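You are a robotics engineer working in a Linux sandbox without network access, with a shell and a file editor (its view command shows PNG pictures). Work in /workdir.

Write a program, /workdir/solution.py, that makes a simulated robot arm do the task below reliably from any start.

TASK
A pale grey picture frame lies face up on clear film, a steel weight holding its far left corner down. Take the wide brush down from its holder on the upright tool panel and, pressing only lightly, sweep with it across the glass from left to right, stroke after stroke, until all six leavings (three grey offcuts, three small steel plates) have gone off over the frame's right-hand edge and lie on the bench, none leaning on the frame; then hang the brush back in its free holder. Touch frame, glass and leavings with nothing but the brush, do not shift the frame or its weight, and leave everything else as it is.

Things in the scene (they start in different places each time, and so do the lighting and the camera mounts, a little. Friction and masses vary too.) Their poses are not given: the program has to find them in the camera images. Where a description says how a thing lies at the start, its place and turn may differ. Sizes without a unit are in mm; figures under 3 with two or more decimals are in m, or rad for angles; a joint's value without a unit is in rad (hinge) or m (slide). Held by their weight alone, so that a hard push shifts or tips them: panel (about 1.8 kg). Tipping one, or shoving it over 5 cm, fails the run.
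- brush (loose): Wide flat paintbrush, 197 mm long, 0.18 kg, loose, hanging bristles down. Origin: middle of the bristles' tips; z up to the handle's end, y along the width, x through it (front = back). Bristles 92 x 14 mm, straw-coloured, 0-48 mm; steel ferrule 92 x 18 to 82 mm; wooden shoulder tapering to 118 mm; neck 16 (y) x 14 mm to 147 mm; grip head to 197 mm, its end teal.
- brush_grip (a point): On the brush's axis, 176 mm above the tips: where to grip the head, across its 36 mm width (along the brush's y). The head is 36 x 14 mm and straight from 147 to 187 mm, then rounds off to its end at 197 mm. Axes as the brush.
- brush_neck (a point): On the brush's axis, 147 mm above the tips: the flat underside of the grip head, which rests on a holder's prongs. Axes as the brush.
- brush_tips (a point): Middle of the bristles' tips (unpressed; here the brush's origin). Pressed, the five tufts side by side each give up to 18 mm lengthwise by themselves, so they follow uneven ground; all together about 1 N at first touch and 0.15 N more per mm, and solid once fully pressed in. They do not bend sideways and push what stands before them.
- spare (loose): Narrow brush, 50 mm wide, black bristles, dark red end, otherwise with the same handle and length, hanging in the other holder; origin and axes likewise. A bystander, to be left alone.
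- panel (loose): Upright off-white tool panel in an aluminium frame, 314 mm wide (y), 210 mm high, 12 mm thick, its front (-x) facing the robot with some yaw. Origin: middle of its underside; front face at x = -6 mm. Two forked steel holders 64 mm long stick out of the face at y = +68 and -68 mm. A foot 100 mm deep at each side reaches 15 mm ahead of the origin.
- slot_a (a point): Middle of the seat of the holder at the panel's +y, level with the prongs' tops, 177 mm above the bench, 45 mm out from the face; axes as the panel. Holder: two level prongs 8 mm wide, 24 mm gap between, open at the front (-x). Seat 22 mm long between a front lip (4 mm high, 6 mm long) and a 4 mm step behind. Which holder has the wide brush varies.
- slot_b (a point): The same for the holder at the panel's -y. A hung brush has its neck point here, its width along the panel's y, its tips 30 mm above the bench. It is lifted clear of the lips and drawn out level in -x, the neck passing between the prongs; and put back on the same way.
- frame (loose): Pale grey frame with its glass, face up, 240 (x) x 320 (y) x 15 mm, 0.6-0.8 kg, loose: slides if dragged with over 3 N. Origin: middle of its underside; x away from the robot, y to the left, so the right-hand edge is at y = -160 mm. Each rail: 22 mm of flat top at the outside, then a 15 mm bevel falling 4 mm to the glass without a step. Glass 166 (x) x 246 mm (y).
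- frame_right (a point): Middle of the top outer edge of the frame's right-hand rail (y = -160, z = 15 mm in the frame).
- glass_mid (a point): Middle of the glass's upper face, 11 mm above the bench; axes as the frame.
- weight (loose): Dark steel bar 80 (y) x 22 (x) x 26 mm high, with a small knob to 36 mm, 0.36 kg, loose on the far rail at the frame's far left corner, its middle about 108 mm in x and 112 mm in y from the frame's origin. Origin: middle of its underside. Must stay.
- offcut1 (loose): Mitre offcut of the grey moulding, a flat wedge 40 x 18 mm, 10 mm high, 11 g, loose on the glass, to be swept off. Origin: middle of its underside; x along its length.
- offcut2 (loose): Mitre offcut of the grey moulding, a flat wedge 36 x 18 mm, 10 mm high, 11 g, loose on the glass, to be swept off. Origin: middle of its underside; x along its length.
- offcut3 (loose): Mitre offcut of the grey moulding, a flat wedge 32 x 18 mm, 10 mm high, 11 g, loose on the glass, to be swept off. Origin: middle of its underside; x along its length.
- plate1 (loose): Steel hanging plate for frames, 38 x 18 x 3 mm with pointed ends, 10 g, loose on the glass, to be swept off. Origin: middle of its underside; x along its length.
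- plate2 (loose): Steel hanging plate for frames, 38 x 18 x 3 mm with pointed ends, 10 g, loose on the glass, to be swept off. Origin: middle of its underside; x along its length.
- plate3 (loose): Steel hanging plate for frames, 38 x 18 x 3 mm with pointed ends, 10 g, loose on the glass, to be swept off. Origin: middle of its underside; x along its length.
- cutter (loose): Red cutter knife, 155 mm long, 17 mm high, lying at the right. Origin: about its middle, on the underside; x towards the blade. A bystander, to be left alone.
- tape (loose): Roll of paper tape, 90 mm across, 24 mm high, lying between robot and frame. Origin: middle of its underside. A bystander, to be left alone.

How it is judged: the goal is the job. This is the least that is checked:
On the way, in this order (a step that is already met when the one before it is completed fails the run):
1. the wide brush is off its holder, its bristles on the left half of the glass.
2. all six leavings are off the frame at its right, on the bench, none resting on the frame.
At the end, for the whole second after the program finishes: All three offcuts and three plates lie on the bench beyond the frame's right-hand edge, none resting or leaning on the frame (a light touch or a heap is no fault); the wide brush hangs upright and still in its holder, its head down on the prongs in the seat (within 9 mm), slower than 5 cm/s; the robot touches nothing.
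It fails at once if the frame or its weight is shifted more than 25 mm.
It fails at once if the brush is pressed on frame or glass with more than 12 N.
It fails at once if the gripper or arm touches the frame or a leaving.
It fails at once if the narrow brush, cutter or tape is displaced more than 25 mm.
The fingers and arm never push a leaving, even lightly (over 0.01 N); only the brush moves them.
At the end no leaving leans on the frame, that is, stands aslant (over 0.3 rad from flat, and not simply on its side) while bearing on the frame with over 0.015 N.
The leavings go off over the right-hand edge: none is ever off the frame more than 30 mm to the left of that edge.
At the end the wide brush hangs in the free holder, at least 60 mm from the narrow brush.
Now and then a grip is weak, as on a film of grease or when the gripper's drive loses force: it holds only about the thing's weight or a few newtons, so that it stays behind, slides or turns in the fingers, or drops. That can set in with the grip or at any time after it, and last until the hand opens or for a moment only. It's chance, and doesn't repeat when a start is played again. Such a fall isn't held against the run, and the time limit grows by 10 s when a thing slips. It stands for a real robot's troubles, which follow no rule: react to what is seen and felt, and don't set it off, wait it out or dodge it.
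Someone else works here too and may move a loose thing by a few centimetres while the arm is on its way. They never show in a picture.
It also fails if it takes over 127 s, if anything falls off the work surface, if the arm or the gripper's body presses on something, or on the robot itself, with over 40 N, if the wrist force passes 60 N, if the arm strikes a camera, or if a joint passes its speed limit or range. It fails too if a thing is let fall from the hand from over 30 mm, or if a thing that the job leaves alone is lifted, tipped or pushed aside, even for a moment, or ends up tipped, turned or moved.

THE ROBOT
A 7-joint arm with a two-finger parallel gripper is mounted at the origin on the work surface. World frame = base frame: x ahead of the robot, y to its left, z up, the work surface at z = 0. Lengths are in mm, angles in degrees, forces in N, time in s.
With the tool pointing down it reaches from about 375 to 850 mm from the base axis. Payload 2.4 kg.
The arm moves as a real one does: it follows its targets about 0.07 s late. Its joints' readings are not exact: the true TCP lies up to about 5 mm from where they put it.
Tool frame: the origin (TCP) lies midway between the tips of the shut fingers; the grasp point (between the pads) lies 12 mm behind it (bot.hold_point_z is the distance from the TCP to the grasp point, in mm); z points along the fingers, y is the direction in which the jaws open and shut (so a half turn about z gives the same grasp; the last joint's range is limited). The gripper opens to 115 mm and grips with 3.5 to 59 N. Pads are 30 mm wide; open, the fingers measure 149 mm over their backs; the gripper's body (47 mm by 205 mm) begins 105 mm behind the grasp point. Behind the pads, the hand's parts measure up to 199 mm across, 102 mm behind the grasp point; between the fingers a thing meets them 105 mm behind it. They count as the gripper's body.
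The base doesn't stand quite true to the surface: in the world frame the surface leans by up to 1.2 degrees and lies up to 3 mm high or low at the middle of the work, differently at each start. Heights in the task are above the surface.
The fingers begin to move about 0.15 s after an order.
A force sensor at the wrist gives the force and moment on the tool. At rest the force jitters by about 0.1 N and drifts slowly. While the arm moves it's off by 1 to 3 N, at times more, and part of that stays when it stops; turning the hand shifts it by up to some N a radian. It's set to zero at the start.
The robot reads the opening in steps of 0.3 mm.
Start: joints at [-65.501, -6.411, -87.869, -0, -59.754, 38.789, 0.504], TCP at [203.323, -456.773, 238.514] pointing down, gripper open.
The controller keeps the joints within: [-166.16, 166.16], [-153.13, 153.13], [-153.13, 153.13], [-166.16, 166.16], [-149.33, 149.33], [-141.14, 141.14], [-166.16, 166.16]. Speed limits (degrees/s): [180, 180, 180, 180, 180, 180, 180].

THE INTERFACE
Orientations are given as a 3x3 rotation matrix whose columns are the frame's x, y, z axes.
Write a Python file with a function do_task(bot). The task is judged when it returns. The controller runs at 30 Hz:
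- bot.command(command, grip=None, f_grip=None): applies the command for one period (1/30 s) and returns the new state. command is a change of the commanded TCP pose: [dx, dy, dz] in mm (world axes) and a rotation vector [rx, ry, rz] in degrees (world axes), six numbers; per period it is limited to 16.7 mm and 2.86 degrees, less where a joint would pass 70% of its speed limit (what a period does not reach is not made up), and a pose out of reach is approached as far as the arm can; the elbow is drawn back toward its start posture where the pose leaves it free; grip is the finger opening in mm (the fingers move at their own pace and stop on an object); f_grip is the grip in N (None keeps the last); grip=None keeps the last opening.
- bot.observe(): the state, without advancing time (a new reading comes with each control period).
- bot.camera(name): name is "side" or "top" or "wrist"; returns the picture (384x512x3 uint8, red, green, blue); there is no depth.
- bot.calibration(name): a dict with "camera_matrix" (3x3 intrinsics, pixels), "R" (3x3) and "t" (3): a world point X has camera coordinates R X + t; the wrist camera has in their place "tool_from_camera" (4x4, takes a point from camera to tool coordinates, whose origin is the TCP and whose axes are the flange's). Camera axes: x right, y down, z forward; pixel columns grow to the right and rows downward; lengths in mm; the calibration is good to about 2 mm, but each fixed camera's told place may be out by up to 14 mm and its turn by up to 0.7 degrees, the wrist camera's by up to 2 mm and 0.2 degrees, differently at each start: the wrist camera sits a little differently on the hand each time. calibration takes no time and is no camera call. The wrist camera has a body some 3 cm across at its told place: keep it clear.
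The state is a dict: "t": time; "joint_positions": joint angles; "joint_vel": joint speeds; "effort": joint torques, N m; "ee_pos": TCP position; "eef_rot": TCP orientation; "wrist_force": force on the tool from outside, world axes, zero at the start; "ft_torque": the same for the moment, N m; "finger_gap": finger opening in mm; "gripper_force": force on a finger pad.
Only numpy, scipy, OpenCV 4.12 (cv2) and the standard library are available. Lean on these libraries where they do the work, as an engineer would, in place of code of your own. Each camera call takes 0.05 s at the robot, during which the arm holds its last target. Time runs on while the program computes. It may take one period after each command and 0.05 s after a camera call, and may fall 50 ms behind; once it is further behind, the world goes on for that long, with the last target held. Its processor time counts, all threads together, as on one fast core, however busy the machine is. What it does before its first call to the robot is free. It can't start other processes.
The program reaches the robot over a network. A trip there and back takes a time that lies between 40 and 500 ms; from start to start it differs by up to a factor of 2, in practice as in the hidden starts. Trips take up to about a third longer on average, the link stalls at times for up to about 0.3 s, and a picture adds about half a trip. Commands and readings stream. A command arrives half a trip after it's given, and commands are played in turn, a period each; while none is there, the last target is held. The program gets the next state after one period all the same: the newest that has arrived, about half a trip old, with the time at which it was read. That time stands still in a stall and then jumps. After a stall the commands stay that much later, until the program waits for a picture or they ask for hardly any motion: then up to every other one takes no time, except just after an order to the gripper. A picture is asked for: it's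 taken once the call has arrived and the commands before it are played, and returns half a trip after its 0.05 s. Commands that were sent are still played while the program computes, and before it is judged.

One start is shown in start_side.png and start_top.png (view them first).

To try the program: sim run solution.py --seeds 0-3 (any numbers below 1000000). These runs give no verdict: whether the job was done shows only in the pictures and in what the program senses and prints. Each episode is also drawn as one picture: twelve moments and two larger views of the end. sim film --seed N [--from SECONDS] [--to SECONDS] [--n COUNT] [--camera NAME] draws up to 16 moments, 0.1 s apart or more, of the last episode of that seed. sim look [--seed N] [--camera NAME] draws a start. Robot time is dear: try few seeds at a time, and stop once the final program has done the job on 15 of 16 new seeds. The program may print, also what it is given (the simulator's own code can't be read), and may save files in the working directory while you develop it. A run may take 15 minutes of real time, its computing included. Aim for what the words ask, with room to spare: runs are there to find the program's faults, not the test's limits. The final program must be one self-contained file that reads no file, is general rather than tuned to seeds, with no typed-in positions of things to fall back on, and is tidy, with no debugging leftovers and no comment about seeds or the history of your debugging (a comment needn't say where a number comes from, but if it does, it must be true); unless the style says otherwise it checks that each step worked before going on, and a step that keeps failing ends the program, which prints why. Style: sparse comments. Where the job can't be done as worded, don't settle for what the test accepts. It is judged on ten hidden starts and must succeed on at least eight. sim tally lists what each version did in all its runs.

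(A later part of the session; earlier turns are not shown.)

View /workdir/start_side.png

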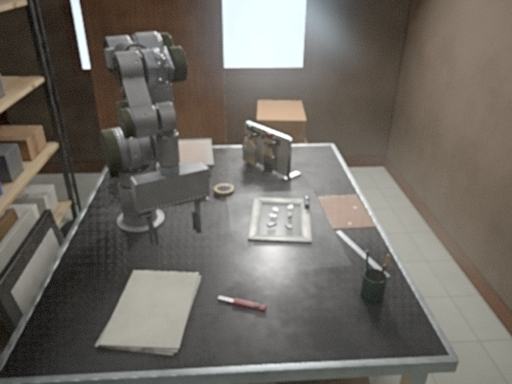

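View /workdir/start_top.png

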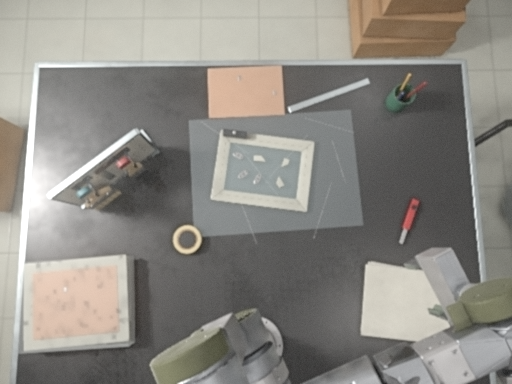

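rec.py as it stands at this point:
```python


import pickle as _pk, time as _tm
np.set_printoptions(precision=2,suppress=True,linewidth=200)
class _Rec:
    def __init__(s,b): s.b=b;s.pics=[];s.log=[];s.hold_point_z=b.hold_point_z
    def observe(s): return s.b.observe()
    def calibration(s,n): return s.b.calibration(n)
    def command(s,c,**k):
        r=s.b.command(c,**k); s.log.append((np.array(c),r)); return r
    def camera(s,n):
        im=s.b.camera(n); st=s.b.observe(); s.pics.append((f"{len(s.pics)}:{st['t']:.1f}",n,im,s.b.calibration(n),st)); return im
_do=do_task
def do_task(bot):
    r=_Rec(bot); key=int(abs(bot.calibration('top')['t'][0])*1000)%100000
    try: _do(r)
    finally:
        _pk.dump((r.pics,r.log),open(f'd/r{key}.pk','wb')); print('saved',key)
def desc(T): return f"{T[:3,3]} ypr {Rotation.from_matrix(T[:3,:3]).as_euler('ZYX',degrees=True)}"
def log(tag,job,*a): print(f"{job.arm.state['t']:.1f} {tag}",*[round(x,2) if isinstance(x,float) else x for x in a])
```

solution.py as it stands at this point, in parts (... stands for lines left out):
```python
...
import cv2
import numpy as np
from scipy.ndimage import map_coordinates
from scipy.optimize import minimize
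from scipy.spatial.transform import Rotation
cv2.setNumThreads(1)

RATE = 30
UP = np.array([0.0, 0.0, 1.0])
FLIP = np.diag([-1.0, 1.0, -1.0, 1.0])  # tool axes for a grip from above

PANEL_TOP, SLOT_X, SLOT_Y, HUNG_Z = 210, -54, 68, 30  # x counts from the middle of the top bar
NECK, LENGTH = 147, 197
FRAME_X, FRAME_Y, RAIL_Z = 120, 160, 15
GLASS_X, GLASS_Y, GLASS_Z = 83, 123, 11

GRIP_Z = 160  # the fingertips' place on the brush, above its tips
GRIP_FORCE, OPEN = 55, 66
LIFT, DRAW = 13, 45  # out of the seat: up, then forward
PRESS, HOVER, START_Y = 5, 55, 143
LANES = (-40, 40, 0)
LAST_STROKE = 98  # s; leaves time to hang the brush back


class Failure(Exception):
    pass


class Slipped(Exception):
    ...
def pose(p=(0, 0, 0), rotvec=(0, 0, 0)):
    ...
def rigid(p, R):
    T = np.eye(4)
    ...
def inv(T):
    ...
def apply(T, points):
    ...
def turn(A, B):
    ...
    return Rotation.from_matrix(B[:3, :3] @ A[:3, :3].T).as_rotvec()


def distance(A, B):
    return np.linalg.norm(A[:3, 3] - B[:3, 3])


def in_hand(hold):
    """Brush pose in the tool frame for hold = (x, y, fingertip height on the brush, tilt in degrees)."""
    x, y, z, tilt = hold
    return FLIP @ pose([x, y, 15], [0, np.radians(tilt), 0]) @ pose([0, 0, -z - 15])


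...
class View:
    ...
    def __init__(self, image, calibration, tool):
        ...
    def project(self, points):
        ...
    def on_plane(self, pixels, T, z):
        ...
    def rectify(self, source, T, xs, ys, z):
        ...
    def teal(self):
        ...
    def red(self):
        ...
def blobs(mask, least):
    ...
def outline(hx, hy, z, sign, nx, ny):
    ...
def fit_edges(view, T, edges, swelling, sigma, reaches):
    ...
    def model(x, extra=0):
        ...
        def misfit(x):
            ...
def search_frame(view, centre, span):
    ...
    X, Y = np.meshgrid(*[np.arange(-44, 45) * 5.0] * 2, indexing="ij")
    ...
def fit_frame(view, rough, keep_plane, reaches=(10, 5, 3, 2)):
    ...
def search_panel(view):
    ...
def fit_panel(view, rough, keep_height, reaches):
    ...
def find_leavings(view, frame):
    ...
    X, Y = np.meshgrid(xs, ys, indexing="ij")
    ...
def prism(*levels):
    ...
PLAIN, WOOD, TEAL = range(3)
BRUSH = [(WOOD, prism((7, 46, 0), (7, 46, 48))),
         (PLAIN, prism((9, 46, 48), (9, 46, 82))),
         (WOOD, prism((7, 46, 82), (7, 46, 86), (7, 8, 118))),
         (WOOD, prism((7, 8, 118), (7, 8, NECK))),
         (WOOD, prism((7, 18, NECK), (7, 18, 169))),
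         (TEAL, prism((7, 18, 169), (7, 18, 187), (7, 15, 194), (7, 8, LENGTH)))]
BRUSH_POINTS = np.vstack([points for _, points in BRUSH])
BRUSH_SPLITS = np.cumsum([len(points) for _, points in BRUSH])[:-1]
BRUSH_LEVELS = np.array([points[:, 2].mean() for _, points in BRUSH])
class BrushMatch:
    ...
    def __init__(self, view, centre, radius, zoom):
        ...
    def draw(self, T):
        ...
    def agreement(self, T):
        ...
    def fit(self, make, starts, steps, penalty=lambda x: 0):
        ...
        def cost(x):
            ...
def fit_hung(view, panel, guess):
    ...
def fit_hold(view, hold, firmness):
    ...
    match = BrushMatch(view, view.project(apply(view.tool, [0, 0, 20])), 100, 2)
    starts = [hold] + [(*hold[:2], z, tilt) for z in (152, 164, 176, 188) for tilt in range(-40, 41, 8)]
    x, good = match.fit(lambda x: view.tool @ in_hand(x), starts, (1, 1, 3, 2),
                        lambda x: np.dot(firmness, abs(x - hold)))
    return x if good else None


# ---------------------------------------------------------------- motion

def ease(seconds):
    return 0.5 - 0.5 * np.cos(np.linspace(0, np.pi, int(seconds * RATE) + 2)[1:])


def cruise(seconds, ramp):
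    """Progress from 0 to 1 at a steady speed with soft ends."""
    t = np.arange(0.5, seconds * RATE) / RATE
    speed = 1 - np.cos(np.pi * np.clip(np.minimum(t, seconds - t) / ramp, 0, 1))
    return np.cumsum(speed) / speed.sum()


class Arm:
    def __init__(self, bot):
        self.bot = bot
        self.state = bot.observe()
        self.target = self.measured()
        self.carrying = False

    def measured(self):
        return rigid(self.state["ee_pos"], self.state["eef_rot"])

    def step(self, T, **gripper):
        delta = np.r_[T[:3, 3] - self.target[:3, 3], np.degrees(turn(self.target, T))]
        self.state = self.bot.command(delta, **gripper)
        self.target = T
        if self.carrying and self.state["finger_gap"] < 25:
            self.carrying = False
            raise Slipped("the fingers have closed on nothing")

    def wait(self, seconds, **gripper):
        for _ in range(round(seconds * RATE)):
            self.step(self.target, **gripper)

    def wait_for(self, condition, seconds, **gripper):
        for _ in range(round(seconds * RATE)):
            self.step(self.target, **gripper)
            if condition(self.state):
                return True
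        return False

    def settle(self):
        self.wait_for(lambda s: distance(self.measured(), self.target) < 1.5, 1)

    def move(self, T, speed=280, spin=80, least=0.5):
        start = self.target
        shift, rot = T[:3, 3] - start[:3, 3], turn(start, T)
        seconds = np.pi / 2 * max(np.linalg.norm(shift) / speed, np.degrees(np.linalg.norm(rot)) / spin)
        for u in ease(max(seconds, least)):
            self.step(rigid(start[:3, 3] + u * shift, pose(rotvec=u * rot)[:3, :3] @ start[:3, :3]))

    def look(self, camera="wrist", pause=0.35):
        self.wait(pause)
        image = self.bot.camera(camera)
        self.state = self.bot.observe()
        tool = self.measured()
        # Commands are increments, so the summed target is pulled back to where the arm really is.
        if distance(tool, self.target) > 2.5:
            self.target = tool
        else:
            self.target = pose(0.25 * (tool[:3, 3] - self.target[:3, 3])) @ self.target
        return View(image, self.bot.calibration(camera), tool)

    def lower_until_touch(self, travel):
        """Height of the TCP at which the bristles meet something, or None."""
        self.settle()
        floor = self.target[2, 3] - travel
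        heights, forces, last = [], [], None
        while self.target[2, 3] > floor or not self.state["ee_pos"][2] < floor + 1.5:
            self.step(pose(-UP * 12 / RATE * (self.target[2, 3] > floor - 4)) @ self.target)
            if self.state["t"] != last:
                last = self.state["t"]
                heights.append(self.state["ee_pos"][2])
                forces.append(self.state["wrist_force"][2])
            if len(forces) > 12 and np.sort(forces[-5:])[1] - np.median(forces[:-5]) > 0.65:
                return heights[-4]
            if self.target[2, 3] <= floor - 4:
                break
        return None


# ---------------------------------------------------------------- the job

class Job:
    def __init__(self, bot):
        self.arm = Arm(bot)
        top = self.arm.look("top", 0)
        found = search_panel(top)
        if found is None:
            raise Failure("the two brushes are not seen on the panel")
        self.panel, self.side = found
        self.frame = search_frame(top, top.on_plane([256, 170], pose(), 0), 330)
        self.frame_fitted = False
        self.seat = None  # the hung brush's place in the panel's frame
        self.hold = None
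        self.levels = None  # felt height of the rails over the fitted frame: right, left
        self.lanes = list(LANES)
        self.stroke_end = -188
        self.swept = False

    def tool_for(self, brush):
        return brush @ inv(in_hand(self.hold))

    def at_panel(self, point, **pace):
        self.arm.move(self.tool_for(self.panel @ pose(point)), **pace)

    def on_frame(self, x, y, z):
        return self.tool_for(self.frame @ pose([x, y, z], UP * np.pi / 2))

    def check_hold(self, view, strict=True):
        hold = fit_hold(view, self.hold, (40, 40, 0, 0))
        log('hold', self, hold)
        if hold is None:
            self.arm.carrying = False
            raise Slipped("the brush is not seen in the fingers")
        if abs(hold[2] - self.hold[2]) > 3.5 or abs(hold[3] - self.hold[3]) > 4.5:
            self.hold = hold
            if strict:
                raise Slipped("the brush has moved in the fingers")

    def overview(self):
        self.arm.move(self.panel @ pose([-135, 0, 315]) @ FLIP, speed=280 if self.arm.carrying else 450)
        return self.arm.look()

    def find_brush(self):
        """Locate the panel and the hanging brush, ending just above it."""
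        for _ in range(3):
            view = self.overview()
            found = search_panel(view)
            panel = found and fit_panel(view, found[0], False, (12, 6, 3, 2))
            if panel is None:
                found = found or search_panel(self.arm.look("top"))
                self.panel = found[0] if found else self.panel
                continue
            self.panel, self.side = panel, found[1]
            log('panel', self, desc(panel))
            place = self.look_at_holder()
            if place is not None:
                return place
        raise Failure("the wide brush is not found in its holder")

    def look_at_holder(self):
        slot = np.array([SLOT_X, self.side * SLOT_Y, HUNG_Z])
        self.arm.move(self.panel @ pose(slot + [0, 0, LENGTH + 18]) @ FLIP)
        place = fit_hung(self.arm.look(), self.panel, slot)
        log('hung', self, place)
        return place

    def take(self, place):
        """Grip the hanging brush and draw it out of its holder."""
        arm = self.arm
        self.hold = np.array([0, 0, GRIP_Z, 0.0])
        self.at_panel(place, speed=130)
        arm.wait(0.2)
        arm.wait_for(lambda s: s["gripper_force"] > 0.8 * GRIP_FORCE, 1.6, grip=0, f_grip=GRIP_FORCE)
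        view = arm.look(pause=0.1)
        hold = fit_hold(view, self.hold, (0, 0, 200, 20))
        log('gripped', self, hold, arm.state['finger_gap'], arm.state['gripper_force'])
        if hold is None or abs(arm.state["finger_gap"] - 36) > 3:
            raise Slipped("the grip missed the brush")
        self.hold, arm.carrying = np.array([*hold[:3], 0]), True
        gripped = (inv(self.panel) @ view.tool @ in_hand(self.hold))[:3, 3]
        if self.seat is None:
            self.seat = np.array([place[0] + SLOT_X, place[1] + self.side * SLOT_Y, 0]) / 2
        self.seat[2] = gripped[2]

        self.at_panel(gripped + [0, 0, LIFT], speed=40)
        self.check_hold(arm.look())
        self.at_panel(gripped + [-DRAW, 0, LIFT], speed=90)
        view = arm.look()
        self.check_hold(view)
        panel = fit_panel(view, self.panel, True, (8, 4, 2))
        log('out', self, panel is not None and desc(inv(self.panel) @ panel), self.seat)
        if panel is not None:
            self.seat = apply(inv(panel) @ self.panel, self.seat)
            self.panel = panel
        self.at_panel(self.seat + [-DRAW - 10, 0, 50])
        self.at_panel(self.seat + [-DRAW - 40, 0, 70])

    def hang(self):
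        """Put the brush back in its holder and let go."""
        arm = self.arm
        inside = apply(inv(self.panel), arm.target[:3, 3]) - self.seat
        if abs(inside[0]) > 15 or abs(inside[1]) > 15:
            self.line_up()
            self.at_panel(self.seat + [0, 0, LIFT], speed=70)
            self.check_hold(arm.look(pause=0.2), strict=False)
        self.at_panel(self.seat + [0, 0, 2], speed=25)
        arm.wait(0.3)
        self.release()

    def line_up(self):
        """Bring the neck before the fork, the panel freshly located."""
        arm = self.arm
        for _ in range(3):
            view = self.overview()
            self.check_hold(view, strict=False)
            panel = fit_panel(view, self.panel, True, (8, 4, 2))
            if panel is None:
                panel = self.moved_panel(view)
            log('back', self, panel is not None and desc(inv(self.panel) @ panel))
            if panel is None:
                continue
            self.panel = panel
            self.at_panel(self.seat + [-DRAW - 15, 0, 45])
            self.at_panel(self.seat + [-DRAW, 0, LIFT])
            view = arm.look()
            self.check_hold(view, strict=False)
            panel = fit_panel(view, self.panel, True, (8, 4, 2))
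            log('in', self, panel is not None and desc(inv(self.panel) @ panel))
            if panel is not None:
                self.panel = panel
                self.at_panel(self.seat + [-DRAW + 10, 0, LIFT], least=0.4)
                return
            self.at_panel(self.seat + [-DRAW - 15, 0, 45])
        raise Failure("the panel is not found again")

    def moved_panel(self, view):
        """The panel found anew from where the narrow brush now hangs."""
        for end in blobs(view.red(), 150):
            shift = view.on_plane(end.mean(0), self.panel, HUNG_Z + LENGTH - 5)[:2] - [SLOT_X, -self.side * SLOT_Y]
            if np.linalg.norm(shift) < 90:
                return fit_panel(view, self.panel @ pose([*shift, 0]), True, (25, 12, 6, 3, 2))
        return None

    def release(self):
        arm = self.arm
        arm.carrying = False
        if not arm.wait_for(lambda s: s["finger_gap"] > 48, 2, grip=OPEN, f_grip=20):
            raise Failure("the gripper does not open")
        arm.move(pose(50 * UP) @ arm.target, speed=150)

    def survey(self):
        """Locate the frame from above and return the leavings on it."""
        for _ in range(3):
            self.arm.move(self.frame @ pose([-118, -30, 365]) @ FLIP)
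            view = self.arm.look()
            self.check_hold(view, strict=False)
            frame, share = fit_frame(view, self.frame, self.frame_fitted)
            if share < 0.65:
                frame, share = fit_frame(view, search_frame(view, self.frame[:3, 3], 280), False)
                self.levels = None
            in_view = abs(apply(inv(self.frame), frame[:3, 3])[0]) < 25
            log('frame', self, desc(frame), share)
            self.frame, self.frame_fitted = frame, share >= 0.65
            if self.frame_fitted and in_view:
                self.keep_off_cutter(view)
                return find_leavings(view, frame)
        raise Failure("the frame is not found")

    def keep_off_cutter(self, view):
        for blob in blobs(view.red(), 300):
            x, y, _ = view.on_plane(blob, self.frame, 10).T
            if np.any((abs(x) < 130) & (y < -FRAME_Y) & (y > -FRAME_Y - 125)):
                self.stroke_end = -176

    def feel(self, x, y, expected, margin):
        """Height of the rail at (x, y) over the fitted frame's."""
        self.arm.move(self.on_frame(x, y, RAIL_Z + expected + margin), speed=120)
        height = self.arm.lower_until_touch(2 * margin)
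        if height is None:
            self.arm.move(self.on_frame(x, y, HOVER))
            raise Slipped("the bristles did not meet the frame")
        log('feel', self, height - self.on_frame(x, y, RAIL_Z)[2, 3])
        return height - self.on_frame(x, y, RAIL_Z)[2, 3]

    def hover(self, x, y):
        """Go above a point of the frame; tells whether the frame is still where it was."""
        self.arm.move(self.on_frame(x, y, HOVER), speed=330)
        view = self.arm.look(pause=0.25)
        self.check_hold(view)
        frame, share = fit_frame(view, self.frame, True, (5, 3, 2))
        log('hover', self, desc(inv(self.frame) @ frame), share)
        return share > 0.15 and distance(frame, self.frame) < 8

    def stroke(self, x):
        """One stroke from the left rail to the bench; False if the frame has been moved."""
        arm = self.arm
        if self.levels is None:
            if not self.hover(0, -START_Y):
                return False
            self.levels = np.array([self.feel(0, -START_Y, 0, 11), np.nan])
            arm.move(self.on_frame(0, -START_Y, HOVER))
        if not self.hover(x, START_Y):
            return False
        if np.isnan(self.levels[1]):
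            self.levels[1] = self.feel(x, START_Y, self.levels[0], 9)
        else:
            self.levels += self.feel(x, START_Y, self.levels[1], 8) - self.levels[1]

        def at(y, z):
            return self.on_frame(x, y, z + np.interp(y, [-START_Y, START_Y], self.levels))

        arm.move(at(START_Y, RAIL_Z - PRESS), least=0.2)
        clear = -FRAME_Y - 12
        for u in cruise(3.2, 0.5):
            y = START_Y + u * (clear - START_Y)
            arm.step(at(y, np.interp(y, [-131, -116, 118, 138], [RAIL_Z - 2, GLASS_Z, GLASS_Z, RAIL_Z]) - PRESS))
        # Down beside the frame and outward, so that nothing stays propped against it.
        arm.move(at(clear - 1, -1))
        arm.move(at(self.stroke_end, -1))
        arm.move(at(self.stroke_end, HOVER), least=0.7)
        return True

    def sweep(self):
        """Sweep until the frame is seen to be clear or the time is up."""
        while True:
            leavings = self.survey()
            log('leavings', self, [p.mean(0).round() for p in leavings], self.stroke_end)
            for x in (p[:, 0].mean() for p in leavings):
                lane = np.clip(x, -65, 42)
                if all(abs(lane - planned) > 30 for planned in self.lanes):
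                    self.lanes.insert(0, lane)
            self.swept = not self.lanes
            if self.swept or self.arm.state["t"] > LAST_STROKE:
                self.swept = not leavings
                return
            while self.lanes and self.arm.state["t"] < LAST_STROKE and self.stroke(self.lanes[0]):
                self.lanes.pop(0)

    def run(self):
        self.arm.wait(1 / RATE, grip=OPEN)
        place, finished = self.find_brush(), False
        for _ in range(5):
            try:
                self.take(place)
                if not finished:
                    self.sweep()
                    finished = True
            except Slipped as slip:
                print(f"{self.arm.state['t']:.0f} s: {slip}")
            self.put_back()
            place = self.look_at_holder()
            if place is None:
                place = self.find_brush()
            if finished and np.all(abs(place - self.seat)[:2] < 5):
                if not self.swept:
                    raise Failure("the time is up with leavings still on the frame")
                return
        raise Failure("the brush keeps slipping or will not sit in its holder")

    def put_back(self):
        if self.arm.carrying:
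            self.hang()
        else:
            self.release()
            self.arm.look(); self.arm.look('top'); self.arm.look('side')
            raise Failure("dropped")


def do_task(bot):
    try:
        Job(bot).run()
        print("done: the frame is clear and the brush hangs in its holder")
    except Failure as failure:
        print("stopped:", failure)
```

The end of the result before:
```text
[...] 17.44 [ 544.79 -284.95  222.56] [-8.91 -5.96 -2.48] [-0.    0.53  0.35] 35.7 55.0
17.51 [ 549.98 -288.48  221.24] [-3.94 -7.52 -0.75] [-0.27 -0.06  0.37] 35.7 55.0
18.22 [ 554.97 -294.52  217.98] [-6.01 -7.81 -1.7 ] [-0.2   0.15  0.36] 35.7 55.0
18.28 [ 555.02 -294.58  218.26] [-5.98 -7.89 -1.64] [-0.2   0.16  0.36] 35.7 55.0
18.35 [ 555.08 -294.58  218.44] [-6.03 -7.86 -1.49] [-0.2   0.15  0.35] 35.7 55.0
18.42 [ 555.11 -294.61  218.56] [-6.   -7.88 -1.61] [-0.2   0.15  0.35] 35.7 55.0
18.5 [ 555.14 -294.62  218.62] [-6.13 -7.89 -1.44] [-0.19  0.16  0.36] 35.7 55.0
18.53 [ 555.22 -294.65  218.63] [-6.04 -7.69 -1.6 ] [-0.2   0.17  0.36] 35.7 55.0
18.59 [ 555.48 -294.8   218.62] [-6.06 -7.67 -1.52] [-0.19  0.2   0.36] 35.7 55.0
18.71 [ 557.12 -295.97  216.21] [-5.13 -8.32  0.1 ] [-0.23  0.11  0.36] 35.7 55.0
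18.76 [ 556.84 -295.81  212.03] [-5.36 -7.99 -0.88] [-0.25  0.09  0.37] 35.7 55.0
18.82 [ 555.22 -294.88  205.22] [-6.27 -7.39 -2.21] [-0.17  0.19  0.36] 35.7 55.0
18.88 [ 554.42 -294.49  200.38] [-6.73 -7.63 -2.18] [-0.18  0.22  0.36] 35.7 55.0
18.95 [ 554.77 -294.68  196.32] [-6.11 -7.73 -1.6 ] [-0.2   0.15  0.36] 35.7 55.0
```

```bash
cd /workdir; cat > p1.py <<'E'
s=open('solution.py').read()
i=s.index('class Arm:')
s=s[:i]
s=s.replace('''RATE = 30
''','''RATE = 30
START_TCP = (203.323, -456.773, 238.514)  # the controller's first target, from the robot's description
''')
s=s.replace('''GRIP_FORCE, OPEN = 55, 66''','''FIRM, LOOSE, OPEN = 55, 4, 66''')
s=s.replace('''LAST_STROKE = 98  # s; leaves time to hang the brush back''','''TIME_LIMIT, WIND_UP = 127, 27  # s; a last stroke, a look and hanging up fit into WIND_UP''')
s=s.replace('''def in_hand(hold):''','''def pointing_down(point, yaw):
    return pose(point, yaw * UP) @ FLIP


def in_hand(hold):''')
s=s.replace('''# ---------------------------------------------------------------- motion
''','''def lying(x):
    """Brush pose for x = (middle of its head (3), heading of its tips, slope, roll), angles in degrees."""
    R = Rotation.from_euler("ZYZ", [x[3], x[4] - 90, x[5]], degrees=True).as_matrix()
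    return rigid(x[:3], R) @ pose([0, 0, -HEAD])


def fit_lying(view, head_z, near=None):
    """Parameters for lying() of the fallen brush, or None."""
    for end in blobs(view.teal(), 60)[:3]:
        point = view.on_plane(end.mean(0), pose(), head_z + 7)
        if near is not None and np.linalg.norm(point[:2] - near[:2]) > 60:
            continue
        scale = view.K[0, 0] / apply(view.from_world, point)[2]
        match = BrushMatch(view, end.mean(0), int(230 * scale), 2 if scale < 0.8 else 1)
        starts = [(*(point[:2] + 14 * np.array([np.cos(a), np.sin(a)])), head_z, np.degrees(a), 0, 0)
                  for a in np.radians(np.arange(0, 360, 8))]
        x, good = match.fit(lying, starts, (3, 3, 8, 3, 3, 4), lambda x: 2 * scale * (abs(x[4]) + abs(x[5])))
        if good and match.agreement(lying(x))[0, 0] > 0.3:
            return x
    return None


# ---------------------------------------------------------------- motion
''')
s=s.replace("NECK, LENGTH = 147, 197","NECK, HEAD, LENGTH = 147, 166, 197")
s+='''class Arm:
    def __init__(self, bot):
        self.bot = bot
        self.state = bot.observe()
        x_axis = self.state["eef_rot"][:, 0]
        self.target = pointing_down(START_TCP, np.arctan2(-x_axis[1], -x_axis[0]))
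        self.carrying = False

    def measured(self):
        return rigid(self.state["ee_pos"], self.state["eef_rot"])

    def step(self, T, **gripper):
        delta = np.r_[T[:3, 3] - self.target[:3, 3], np.degrees(turn(self.target, T))]
        self.state = self.bot.command(delta, **gripper)
        self.target = T
        if self.carrying and self.state["finger_gap"] < 25:
            self.carrying = False
            raise Slipped("the brush has dropped out of the fingers")

    def wait(self, seconds, **gripper):
        for _ in range(round(seconds * RATE)):
            self.step(self.target, **gripper)

    def wait_for(self, condition, seconds, **gripper):
        for _ in range(round(seconds * RATE)):
            self.step(self.target, **gripper)
            if condition(self.state):
                return True
        return False

    def move(self, T, speed=280, spin=80, least=0.5):
        start = self.target
        shift, rot = T[:3, 3] - start[:3, 3], turn(start, T)
        seconds = np.pi / 2 * max(np.linalg.norm(shift) / speed, np.degrees(np.linalg.norm(rot)) / spin)
        for u in ease(max(seconds, least)):
            self.step(rigid(start[:3, 3] + u * shift, pose(rotvec=u * rot)[:3, :3] @ start[:3, :3]))

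    def rise(self, height, speed=150):
        self.move(pose(height * UP) @ self.target, speed)

    def look(self, camera="wrist", pause=0.35):
        self.wait(pause)
        image = self.bot.camera(camera)
        self.state = self.bot.observe()
        tool = self.measured()
        # Commands are increments: what the controller cut short is taken off the summed target.
        if distance(tool, self.target) > 6 or np.linalg.norm(turn(tool, self.target)) > 0.025:
            self.target = tool
        return View(image, self.bot.calibration(camera), tool)

    def force_at_rest(self):
        """Upward force on the tool once the arm has caught up with its target."""
        self.wait_for(lambda s: distance(self.measured(), self.target) < 1.5, 0.8)
        forces = []
        for _ in range(9):
            self.step(self.target)
            forces.append(self.state["wrist_force"][2])
        return np.median(forces[2:])

    def press(self, travel, depth):
        """Lower the bristles until they are pressed in by depth; the TCP's height at first touch, or None."""
        free = self.force_at_rest()
        top = self.target
        readings = {}
        while top[2, 3] - self.target[2, 3] < travel + depth:
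            self.step(pose(-15 / RATE * UP) @ self.target)
            readings[self.state["t"]] = self.state["ee_pos"][2], self.state["wrist_force"][2]
            heights, forces = np.array(list(readings.values())[-4:]).T
            if len(forces) == 4 and forces.min() > free + 0.6:
                self.move(pose((heights[0] - depth - top[2, 3]) * UP) @ top, least=0.2)
                if self.force_at_rest() > free + 1.0:
                    return heights[0]
                readings.clear()
        return None


# ---------------------------------------------------------------- the job

class Job:
    def __init__(self, bot):
        self.arm = Arm(bot)
        top = self.arm.look("top", 0)
        found = search_panel(top)
        if found is None:
            raise Failure("the two brushes are not seen on the panel")
        self.panel, self.side = found
        self.frame = search_frame(top, top.on_plane([256, 170], pose(), 0), 330)
        self.frame_fitted = False
        self.seat = None  # where the brush hangs, in the panel's frame
        self.hold = None
        self.hanging = True
        self.grip_sound = True
        self.levels = None  # felt height of the rails over the fitted frame: right, left
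        self.lanes = list(LANES)
        self.stroke_end = -188
        self.deadline = TIME_LIMIT - WIND_UP
        self.finished = self.clear = False

    def tool_for(self, brush):
        return brush @ inv(in_hand(self.hold))

    def at_panel(self, point, **pace):
        self.arm.move(self.tool_for(self.panel @ pose(point)), **pace)

    def on_frame(self, x, y, z):
        return self.tool_for(self.frame @ pose([x, y, z], UP * np.pi / 2))

    def look(self, pause=0.35):
        """A wrist picture, from which the hold on the brush is updated."""
        view = self.arm.look(pause=pause)
        hold = fit_hold(view, self.hold, (40, 40, 0, 0))
        log('hold', self, hold, self.arm.state['gripper_force'])
        if hold is None:
            raise Slipped("the brush is not seen in the fingers")
        if abs(hold[2] - self.hold[2]) > 3.5 or abs(hold[3] - self.hold[3]) > 4:
            self.hold, self.grip_sound = hold, False
        self.hold[3] = hold[3]
        return view

    def require_sound_grip(self):
        if not self.grip_sound:
            raise Slipped("the brush has moved in the fingers")
        if self.arm.state["gripper_force"] < 0.7 * FIRM:
            raise Slipped("the grip has gone weak")

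    # The holder

    def find_hung(self):
        """Locate the panel and the hanging brush afresh; its place in the panel's frame, or None."""
        for _ in range(3):
            self.arm.move(self.panel @ pose([-135, 0, 315]) @ FLIP, speed=450)
            view = self.arm.look()
            found = search_panel(view)
            panel = found and fit_panel(view, found[0], False, (12, 6, 3, 2))
            if panel is None:
                found = found or search_panel(self.arm.look("top"))
                if found is None:
                    return None
                self.panel = found[0]
                continue
            self.panel, self.side, self.seat = panel, found[1], None
            log('panel', self, desc(panel))
            place = self.look_at_holder()
            if place is not None:
                return place
        return None

    def look_at_holder(self):
        slot = np.array([SLOT_X, self.side * SLOT_Y, HUNG_Z])
        self.arm.move(self.panel @ pose(slot + [0, 0, LENGTH + 18]) @ FLIP)
        place = fit_hung(self.arm.look(), self.panel, slot)
        log('hung', self, place)
        return place

    def grip(self):
        """Close on the brush's head, opening and closing again while the grip is weak."""
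        arm = self.arm
        for _ in range(3):
            arm.wait_for(lambda s: s["gripper_force"] > 0.7 * FIRM, 1.4, grip=0, f_grip=FIRM)
            view = arm.look(pause=0.1)
            if arm.state["gripper_force"] > 0.7 * FIRM:
                break
            print(f"{arm.state['t']:.0f} s: weak grip, closing again")
            arm.wait_for(lambda s: s["finger_gap"] > 55, 1.5, grip=OPEN)
        else:
            raise Failure("the gripper will not grip firmly")
        return view

    def take(self, place):
        """Grip the hanging brush and draw it out of its holder."""
        arm = self.arm
        self.hold = np.array([0, 0, GRIP_Z, 0.0])
        self.at_panel(place, speed=130)
        arm.wait(0.2)
        view = self.grip()
        hold = fit_hold(view, self.hold, (0, 0, 200, 20))
        log('gripped', self, hold, arm.state['finger_gap'], arm.state['gripper_force'])
        if hold is None or abs(arm.state["finger_gap"] - 36) > 3:
            self.release()
            raise Slipped("the grip missed the brush")
        self.hold, self.hanging, self.grip_sound, arm.carrying = hold, False, True, True
        neck = apply(inv(self.panel) @ view.tool @ in_hand(hold), NECK * UP)
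        gripped = neck - NECK * UP
        if self.seat is None:
            self.seat = (place + [SLOT_X, self.side * SLOT_Y, 0]) / 2
        self.seat[2] = gripped[2]

        self.at_panel(gripped + [0, 0, LIFT], speed=40)
        self.look()
        self.require_sound_grip()
        self.at_panel(gripped + [-DRAW, 0, LIFT], speed=90)
        # The same view is had on the way back, so that its errors cancel.
        panel = fit_panel(self.look(), self.panel, True, (8, 4, 2))
        log('out', self, panel is not None and desc(inv(self.panel) @ panel), self.seat)
        if panel is not None:
            self.seat = apply(inv(panel) @ self.panel, self.seat)
            self.panel = panel
        self.require_sound_grip()
        self.at_panel(self.seat + STAND_OFF, speed=200)

    def off_seat(self):
        """Level offset of the hand from the seat, in the panel's frame."""
        return (apply(inv(self.panel), self.arm.target[:3, 3]) - self.seat)[:2]

    def hang(self):
        """Put the brush back in its holder and let go."""
        if np.linalg.norm(self.off_seat()) > 20:
            self.line_up()
            self.at_panel(self.seat + [0, 0, LIFT], speed=80)
            self.look(0.2)
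        self.at_panel(self.seat + [0, 0, 2], speed=25)
        self.arm.wait(0.3)
        self.release()
        self.hanging = True

    def line_up(self):
        """Bring the neck before the fork, the panel freshly located."""
        if np.linalg.norm(self.off_seat()) > 150:
            self.arm.rise(max(0, self.tool_for(self.frame @ pose(90 * UP))[2, 3] - self.arm.target[2, 3]))
        for attempt in range(3):
            if attempt or np.linalg.norm(self.off_seat()) > DRAW + 15:
                self.at_panel(self.seat + STAND_OFF + [-20 * attempt, 0, 40 * attempt])
                view = self.look()
                panel = fit_panel(view, self.panel, True, (8, 4, 2))
                panel = self.moved_panel(view) if panel is None else panel
                log('back', self, panel is not None and desc(inv(self.panel) @ panel))
                if panel is None:
                    continue
                self.panel = panel
            self.at_panel(self.seat + [-DRAW, 0, LIFT], speed=180)
            panel = fit_panel(self.look(), self.panel, True, (8, 4, 2))
            log('in', self, panel is not None and desc(inv(self.panel) @ panel))
            if panel is not None:
                self.panel = panel
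                self.at_panel(self.seat + [-DRAW + 10, 0, LIFT], least=0.4)
                return
        raise Failure("the panel is not found again")

    def moved_panel(self, view):
        """The panel found anew from where the narrow brush now hangs."""
        for end in blobs(view.red(), 150):
            shift = view.on_plane(end.mean(0), self.panel, HUNG_Z + LENGTH - 5)[:2] - [SLOT_X, -self.side * SLOT_Y]
            if np.linalg.norm(shift) < 90:
                return fit_panel(view, self.panel @ pose([*shift, 0]), True, (25, 12, 6, 3, 2))
        return None

    def release(self):
        arm = self.arm
        arm.carrying = False
        if not arm.wait_for(lambda s: s["finger_gap"] > 48, 2, grip=OPEN, f_grip=20):
            raise Failure("the gripper does not open")
        arm.rise(50)

    # A dropped brush

    def find_fallen(self):
        arm = self.arm
        spot = arm.target[:3, 3] * [1, 1, 0]
        azimuth = np.arctan2(spot[1], spot[0])
        arm.rise(max(0, 270 - arm.target[2, 3]), 250)
        for reach in (-50, -170, 70):
            radius = np.clip(np.linalg.norm(spot) + reach, 390, 700)
            arm.move(pointing_down(spot * radius / np.linalg.norm(spot) + 390 * UP, azimuth), speed=400)
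            found = fit_lying(arm.look(), self.frame[2, 3] + 15)
            log('fallen', self, found)
            if found is not None:
                return found
        return None

    def pick_up(self, found):
        """Grip the lying brush lightly by its head and raise it so that it swings upright."""
        arm = self.arm
        azimuth = np.arctan2(found[1], found[0])
        twist = (np.radians(found[3]) - azimuth + np.pi) % (2 * np.pi) - np.pi
        half_turn = -np.sign(twist) * np.pi * (abs(twist) > 2.3)
        above = pointing_down(found[:3] + 110 * UP, azimuth + twist + half_turn)
        clearance = abs(apply(inv(self.panel) @ above, [(x, y, 0) for x in (-90, 30) for y in (-105, 0, 105)]))
        if np.any((clearance[:, 0] < 85) & (clearance[:, 1] < 180)):
            raise Failure("the brush has fallen too near the panel to be picked up")
        arm.move(above, speed=400, spin=85)
        arm.wait(0.1, grip=50)
        found = fit_lying(arm.look(), found[2], found)
        log('close', self, found)
        if found is None:
            raise Slipped("the fallen brush is not seen from near by")

        tool = pointing_down(found[:3] - 4.5 * UP, np.radians(found[3]) + half_turn)
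        fingers = apply(inv(self.frame) @ tool, [(x, y, 0) for x in (-17, 0, 17) for y in (-35, -18, 18, 35)])
        inset = np.min([FRAME_X, FRAME_Y] - abs(fingers[:, :2]), axis=1)
        ground = np.interp(inset, [-4, -3, 25, 40], [0, RAIL_Z, RAIL_Z, GLASS_Z])
        tool[2, 3] += max(0, np.max(ground + 2 - fingers[:, 2]))
        log('tool', self, tool[2, 3] - found[2])
        if tool[2, 3] > found[2] + 3:
            raise Failure("the brush cannot be picked up without touching the frame")
        arm.move(pose(25 * UP) @ tool, speed=200)
        arm.move(tool, speed=45)
        arm.wait(0.3)
        arm.wait_for(lambda s: s["gripper_force"] > 0.7 * LOOSE, 1.5, grip=0, f_grip=LOOSE)
        if abs(arm.state["finger_gap"] - 36) > 4:
            raise Slipped("the grip missed the fallen brush")

        arm.carrying = True
        to_tips = lying(found)[:3, 3] - found[:3]
        for angle in 1.35 * ease(2.2):
            arm.step(pose(to_tips * (1 - np.cos(angle)) + HEAD * np.sin(angle) * UP) @ tool)
        arm.rise(55, 90)
        arm.wait(0.4)
        arm.wait(0.3, f_grip=FIRM)
        self.hold = fit_hold(arm.look(), np.array([0, self.hold[1], HEAD, 0]), (5, 40, 0, 0))
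        log('picked', self, self.hold)
        if self.hold is None:
            raise Failure("the brush does not hang properly in the fingers")
        self.grip_sound = self.hold[2] < 174 and abs(self.hold[3]) < 10
        here = arm.target[:3, 3]
        arm.move(pointing_down(here + 40 * UP, np.arctan2(here[1], here[0])))

    # The frame

    def survey(self):
        """Locate the frame from above and return the leavings on it."""
        for _ in range(3):
            self.arm.move(self.frame @ pose([-112, -30, 370]) @ FLIP)
            view = self.look()
            frame, share = fit_frame(view, self.frame, self.frame_fitted)
            if share < 0.65:
                frame, share = fit_frame(view, search_frame(view, self.frame[:3, 3], 280), False)
                self.levels = None
            in_view = abs(apply(inv(self.frame), frame[:3, 3])[0]) < 25
            log('frame', self, desc(frame), share)
            self.frame, self.frame_fitted = frame, share >= 0.65
            if self.frame_fitted and in_view:
                self.keep_off_cutter(view)
                return find_leavings(view, frame)
        raise Failure("the frame is not found")

    def keep_off_cutter(self, view):
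        for blob in blobs(view.red(), 300):
            x, y, _ = view.on_plane(blob, self.frame, 10).T
            if np.any((abs(x) < 130) & (y < -FRAME_Y) & (y > -FRAME_Y - 125)):
                self.stroke_end = -176

    def hover(self, x, y):
        """Go above a point of the frame; tells whether the frame is still where it was."""
        self.arm.move(self.on_frame(x, y, HOVER), speed=330)
        view = self.look(0.25)
        self.require_sound_grip()
        frame, share = fit_frame(view, self.frame, True, (5, 3, 2))
        log('hover', self, desc(inv(self.frame) @ frame), share)
        return share > 0.15 and distance(frame, self.frame) < 9

    def feel(self, x, y, expected, margin):
        """Press the bristles on the rail at (x, y); its height over the fitted frame's."""
        self.arm.move(self.on_frame(x, y, RAIL_Z + expected + margin), least=0.8)
        height = self.arm.press(2 * margin, PRESS)
        if height is None:
            self.levels = None
            self.arm.move(self.on_frame(x, y, HOVER))
            raise Slipped("the bristles did not meet the frame")
        log('feel', self, height - self.on_frame(x, y, RAIL_Z)[2, 3])
        return height - self.on_frame(x, y, RAIL_Z)[2, 3]

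    def stroke(self, x):
        """One stroke from the left rail to the bench; False if the frame has been moved."""
        arm = self.arm
        if self.levels is None:
            if not self.hover(0, -START_Y):
                return False
            right = self.feel(0, -START_Y, -1, 11)
            arm.move(self.on_frame(0, -START_Y, HOVER))
        if not self.hover(x, START_Y):
            return False
        if self.levels is None:
            self.levels = np.array([right, self.feel(x, START_Y, right, 11)])
        else:
            self.levels += self.feel(x, START_Y, self.levels[1], 8) - self.levels[1]

        def at(y, z):
            return self.on_frame(x, y, z + np.interp(y, [-START_Y, START_Y], self.levels))

        beside = -FRAME_Y - 12
        for u in cruise(3.2, 0.5):
            y = START_Y + u * (beside - START_Y)
            arm.step(at(y, np.interp(y, [-131, -116, 118, 138], [RAIL_Z - 2, GLASS_Z, GLASS_Z, RAIL_Z]) - PRESS))
            if arm.state["gripper_force"] < 0.5 * FIRM:
                arm.move(at(y, HOVER), least=1)
                self.look()
                raise Slipped("the grip has gone weak in a stroke")
        # Down beside the frame and outward, so that nothing stays propped against it.
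        arm.move(at(beside - 1, -1))
        arm.move(at(self.stroke_end, -1))
        arm.move(at(self.stroke_end, HOVER), least=0.7)
        return True

    def sweep(self):
        """Sweep until the frame is seen to be clear or the time is up."""
        while True:
            leavings = self.survey()
            log('leavings', self, [p.mean(0).round() for p in leavings], self.stroke_end)
            for points in leavings:
                lane = np.clip(points[:, 0].mean(), -65, 42)
                if all(abs(lane - planned) > 30 for planned in self.lanes):
                    self.lanes.insert(0, lane)
            if not self.lanes or self.arm.state["t"] > self.deadline:
                self.finished, self.clear = True, not leavings
                return
            self.require_sound_grip()
            while self.lanes and self.arm.state["t"] < self.deadline and self.stroke(self.lanes[0]):
                self.lanes.pop(0)

    # The whole

    def recover(self):
        """Get hold of a dropped brush, unless it has dropped back into the holder."""
        self.release()
        if np.linalg.norm(self.off_seat()) < 35 and self.look_at_holder() is not None:
            self.hanging = True
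            return
        found = self.find_fallen()
        if found is None:
            raise Failure("the dropped brush is not found lying anywhere near")
        self.pick_up(found)
        if self.grip_sound and not self.finished:
            self.sweep()

    def attempt(self):
        """Get the brush into its holder, then take it and sweep; True once it hangs there for good."""
        if not self.hanging and not self.arm.carrying:
            self.recover()
        if self.arm.carrying:
            self.hang()
        place = None if self.seat is None else self.look_at_holder()
        if self.finished and place is not None and np.all(abs(place - self.seat)[:2] < 5):
            return True
        if place is None:
            place = self.find_hung()
        if place is None:
            if self.seat is None:
                raise Failure("the wide brush is not found in its holder")
            self.hanging = False
            raise Slipped("the brush has not stayed in its holder")
        self.take(place)
        if not self.finished:
            self.sweep()
        return False

    def run(self):
        self.arm.wait(1 / RATE, grip=OPEN)
        for _ in range(8):
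            try:
                if self.attempt():
                    break
            except Slipped as slip:
                print(f"{self.arm.state['t']:.0f} s: {slip}")
                self.deadline = TIME_LIMIT + 10 - WIND_UP
        else:
            raise Failure("the brush keeps slipping or will not sit in its holder")
        if not self.clear:
            raise Failure("the time is up with leavings still on the frame")


def do_task(bot):
    try:
        Job(bot).run()
        print("done: the frame is clear and the brush hangs in its holder")
    except Failure as failure:
        print("stopped:", failure)
'''
s=s.replace("PRESS, HOVER,","STAND_OFF = np.array([-78, 0, 90])\nPRESS, HOVER,")
open('solution.py','w').write(s)
E
python3 p1.py
cat > rec.py <<'E'


import pickle as _pk
np.set_printoptions(precision=2,suppress=True,linewidth=200)
DROP=None
JOB=[]
class _Rec:
    def __init__(s,b): s.b=b;s.pics=[];s.log=[];s.hold_point_z=b.hold_point_z;s.n=0;s.k={}
    def observe(s): return s.b.observe()
    def calibration(s,n): return s.b.calibration(n)
    def command(s,c,**k):
        if DROP and s.log and s.log[-1][1]['t']>DROP and s.n<13:
            s.n+=1; k=dict(grip=50 if s.n<13 else 0)
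        r=s.b.command(c,**k); s.log.append((np.array(c),r))
        return r
    def camera(s,n):
        im=s.b.camera(n); st=s.b.observe(); s.pics.append((f"{len(s.pics)}:{st['t']:.1f}",n,im,s.b.calibration(n),st)); return im
_do=do_task
def desc(T): return f"{T[:3,3]} ypr {Rotation.from_matrix(T[:3,:3]).as_euler('ZYX',degrees=True)}"
def log(tag,job,*a):
    JOB[:]=[job]; print(f"{job.arm.state['t']:.1f} {tag}",*[round(x,2) if isinstance(x,float) else x for x in a])
def do_task(bot):
    r=_Rec(bot); key=int(abs(bot.calibration('top')['t'][0])*1000)%100000
    try:
        _do(r); j=JOB[0]; print('END',r.observe()['t'])
        if j.clear and not j.arm.carrying:
            a=j.arm; a.rise(60); a.wait(.04,grip=115)
            a.move(j.frame@pose([-20,-185,200])@FLIP,450)
            a.move(j.frame@pose([20,-175,70],[0,.45,0])@FLIP,450); a.look()
    finally:
        _pk.dump((r.pics,r.log),open(f'd/r{key}.pk','wb')); print('saved',key)
E
cat solution.py rec.py > dev.py; sim run dev.py --seeds 7-10 | grep -v hover
```

```text
seed 7: ran (72.03 s, 1.68 s of it while the program computed)
  peaks (forces smoothed over 0.04 s; joint_speed as a share of its limit): {'wrist_N': 6.5, 'joint_speed': 0.67}
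  printed:
    3.9 panel [477.75 334.49   6.46] ypr [36.54  0.    0.  ]
    5.5 hung [-55.14 -70.68  31.15]
    7.8 gripped [ -0.79   0.49 160.    -0.52] 35.73 55.0
    9.4 hold [ -0.68   0.47 159.81  -0.86] 55.0
    11.2 hold [ -0.79   0.48 160.06  -0.93] 55.0
    11.2 out [ 0.44  0.36 -0.  ] ypr [-0.06  0.   -0.  ] [-54.57 -69.34  30.66]
    14.5 hold [ -1.04   0.49 160.8   -0.78] 55.0
    14.5 frame [575.41 -57.73   3.43] ypr [-6.85 -0.42  0.63] 0.94
    14.5 leavings [array([ 42., -64.]), array([27., 13.]), array([-40.,  73.]), array([-33., -33.]), array([  -8., -101.]), array([22., 75.])] -188
    17.2 hold [ -0.79   0.06 159.36  -0.89] 55.0
    20.7 feel -1.1
    23.4 hold [ -0.78   0.32 159.69  -0.87] 55.0
    26.8 feel 0.33
    34.2 hold [ -0.8    0.05 159.93  -1.31] 55.0
    37.4 feel 0.95
    44.9 hold [ -0.8    0.08 159.72  -1.53] 55.0
    48.1 feel 0.52
    55.7 hold [ -0.96   0.48 160.28  -1.07] 55.0
    55.7 frame [574.34 -56.84   3.43] ypr [-6.82 -0.42  0.63] 0.95
    55.7 leavings [] -188
    58.9 hold [ -0.79   0.49 159.96  -1.05] 55.0
    58.9 back [-0.02 -0.18 -0.  ] ypr [ 0.05 -0.   -0.  ]
    60.9 hold [ -0.79   0.46 159.89  -1.38] 55.0
    60.9 in [-0.41  0.54 -0.  ] ypr [-0.07 -0.   -0.  ]
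    62.9 hold [ -1.05   0.45 160.69  -1.28] 55.0
    66.6 hung [-54.42 -68.04  31.26]
    done: the frame is clear and the brush hangs in its holder
    END 66.6667
    saved 35125
seed 8: ran (72.86 s, 1.83 s of it while the program computed)
  peaks (forces smoothed over 0.04 s; joint_speed as a share of its limit): {'wrist_N': 8.05, 'joint_speed': 0.62}
  printed:
    3.9 panel [611.53 338.54  -2.09] ypr [23.  0. -0.]
    5.5 hung [-59.82  65.59  28.6 ]
    7.7 gripped [ -0.09   0.36 160.     0.35] 35.73 55.0
    9.1 hold [ -0.09   0.37 160.16   0.36] 55.0
    10.8 hold [ -0.12   0.36 160.41   0.13] 55.0
    10.8 out [-1.1   0.01 -0.  ] ypr [0.06 0.   0.  ] [-56.91  66.8   28.5 ]
    15.1 hold [ -0.1    0.37 160.61   0.4 ] 55.0
    15.1 frame [551.96 -89.55   1.26] ypr [5.86 0.47 0.14] 0.96
    15.1 leavings [array([ 41., -52.]), array([-44., -81.]), array([-38.,  54.]), array([24., 73.]), array([27.,  5.]), array([-32.,  -8.])] -188
    17.6 hold [ -0.07   0.24 158.77  -0.24] 55.0
    21.5 feel -7.05
    24.1 hold [ -0.08   0.18 159.4   -0.19] 55.0
    27.3 feel -5.91
    34.6 hold [ -0.03   0.17 159.64  -0.57] 55.0
    37.6 feel -5.22
    44.9 hold [ -0.05   0.19 159.21  -0.8 ] 55.0
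    48.0 feel -5.22
    55.6 hold [ -0.05   0.36 159.98  -0.57] 55.0
    55.6 frame [550.84 -88.27   1.27] ypr [5.85 0.47 0.14] 0.95
    55.6 leavings [] -188
    59.8 hold [ -0.11   0.37 160.87  -0.37] 55.0
    59.8 back [ 0.18 -0.09 -0.  ] ypr [-0.02  0.    0.  ]
    61.4 hold [ -0.18   0.37 160.22  -0.37] 55.0
    61.4 in [ 0.48  0.79 -0.  ] ypr [-0.01  0.    0.  ]
    63.4 hold [ -0.11   0.38 160.05  -0.23] 55.0
    66.9 hung [-55.45  66.54  27.86]
    done: the frame is clear and the brush hangs in its holder
    END 67.025
    saved 73130
seed 9: ran (69.93 s, 1.82 s of it while the program computed)
  peaks (forces smoothed over 0.04 s; joint_speed as a share of its limit): {'wrist_N': 9.98, 'joint_speed': 0.56}
  printed:
    3.5 panel [592.05 227.12   0.08] ypr [24.33  0.    0.  ]
    4.9 hung [-58.21  69.21  28.11]
    7.0 gripped [  1.31  -0.81 160.     1.21] 35.73 55.0
    8.4 hold [  1.29  -0.8  160.24   1.13] 55.0
    10.0 hold [  1.29  -0.78 160.36   1.76] 55.0
    10.0 out [-0.96  0.52 -0.  ] ypr [-0.09  0.    0.  ] [-56.1   68.61  28.5 ]
    14.1 hold [  0.91  -0.76 161.29   1.13] 55.0
    14.1 frame [ 466.18 -174.93    2.67] ypr [ 5.74  0.84 -0.57] 0.94
    14.1 leavings [array([23., 17.]), array([-25.,  61.]), array([42., 83.]), array([ 34., -64.]), array([-18., -88.]), array([-31., -10.])] -176
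    16.6 hold [  1.31  -0.8  160.01   1.15] 55.0
    19.8 feel -0.78
    22.4 hold [  1.29  -0.79 160.25   1.19] 55.0
    25.5 feel -0.94
    32.8 hold [  1.26  -1.34 160.84   0.64] 55.0
    35.7 feel 0.04
    42.9 hold [  1.14  -1.02 160.54   0.52] 55.0
    45.8 feel -0.36
    53.3 hold [  1.29  -0.8  160.14   0.62] 55.0
    53.3 frame [ 465.72 -174.59    2.67] ypr [ 5.71  0.84 -0.57] 0.94
    53.3 leavings [] -176
    57.3 hold [  1.31  -0.81 160.05   0.6 ] 55.0
    57.3 back [ 0.01  0.62 -0.  ] ypr [0.22 0.   0.  ]
    58.9 hold [  1.3   -0.8  160.09   0.61] 55.0
    58.9 in [-0.16 -1.13 -0.  ] ypr [-0.18  0.    0.  ]
    60.8 hold [  1.26  -0.81 161.08   0.8 ] 55.0
    64.2 hung [-56.57  68.17  28.01]
    done: the frame is clear and the brush hangs in its holder
    END 64.275
    saved 19740
seed 10: ran (73.53 s, 1.66 s of it while the program computed)
  peaks (forces smoothed over 0.04 s; joint_speed as a share of its limit): {'wrist_N': 13.33, 'joint_speed': 0.68}
  printed:
    4.2 panel [522.5  424.06   7.54] ypr [28.7  0.   0. ]
    5.8 hung [-53.01 -68.59  30.09]
    8.1 gripped [ -0.3    1.5  160.     0.64] 35.73 55.0
    9.7 hold [ -0.39   1.35 162.01   0.87] 55.0
    11.5 hold [ -0.31   1.33 161.62   0.86] 55.0
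    11.5 out [ 0.87  0.23 -0.  ] ypr [ 0.06  0.   -0.  ] [-53.5  -68.3   29.73]
    15.4 hold [ -0.51   1.5  162.3    0.97] 55.0
    15.4 frame [579.85 -77.02   0.39] ypr [-8.69  0.6   0.46] 0.96
    15.4 leavings [array([-20., -67.]), array([-39.,  12.]), array([ 38., -62.]), array([-39.,  76.]), array([31., 81.]), array([30., 19.])] -188
    18.2 hold [ -0.31   1.3  160.82   0.88] 55.0
    21.5 feel 2.32
    24.2 hold [ -0.31   1.11 161.38   0.88] 55.0
    27.6 feel 2.14
    35.0 hold [ -0.35   0.98 160.84   0.96] 55.0
    38.2 feel 2.07
    45.6 hold [ -0.39   1.16 161.53   0.84] 55.0
    48.8 feel 1.59
    56.5 hold [ -0.8    1.49 163.03   0.52] 55.0
    56.5 frame [578.99 -76.51   0.4 ] ypr [-8.62  0.6   0.46] 0.97
    56.5 leavings [] -188
    60.3 hold [ -0.32   1.58 161.57   0.52] 55.0
    60.3 back [ 0.07 -1.88 -0.  ] ypr [-0.04  0.    0.  ]
    62.0 hold [ -0.34   1.35 161.34   0.53] 55.0
    62.0 in [-0.54  2.12 -0.  ] ypr [0.03 0.   0.  ]
    64.0 hold [ -0.29   1.3  161.7    0.65] 55.0
    67.7 hung [-54.74 -68.09  29.19]
    done: the frame is clear and the brush hangs in its holder
    END 67.7333
    saved 55800
seed 7 drawn, picture: /workdir/pics/film_13_7.png
seed 8 drawn, picture: /workdir/pics/film_13_8.png
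seed 9 drawn, picture: /workdir/pics/film_13_9.png
seed 10 drawn, picture: /workdir/pics/film_13_10.png
4 run
```

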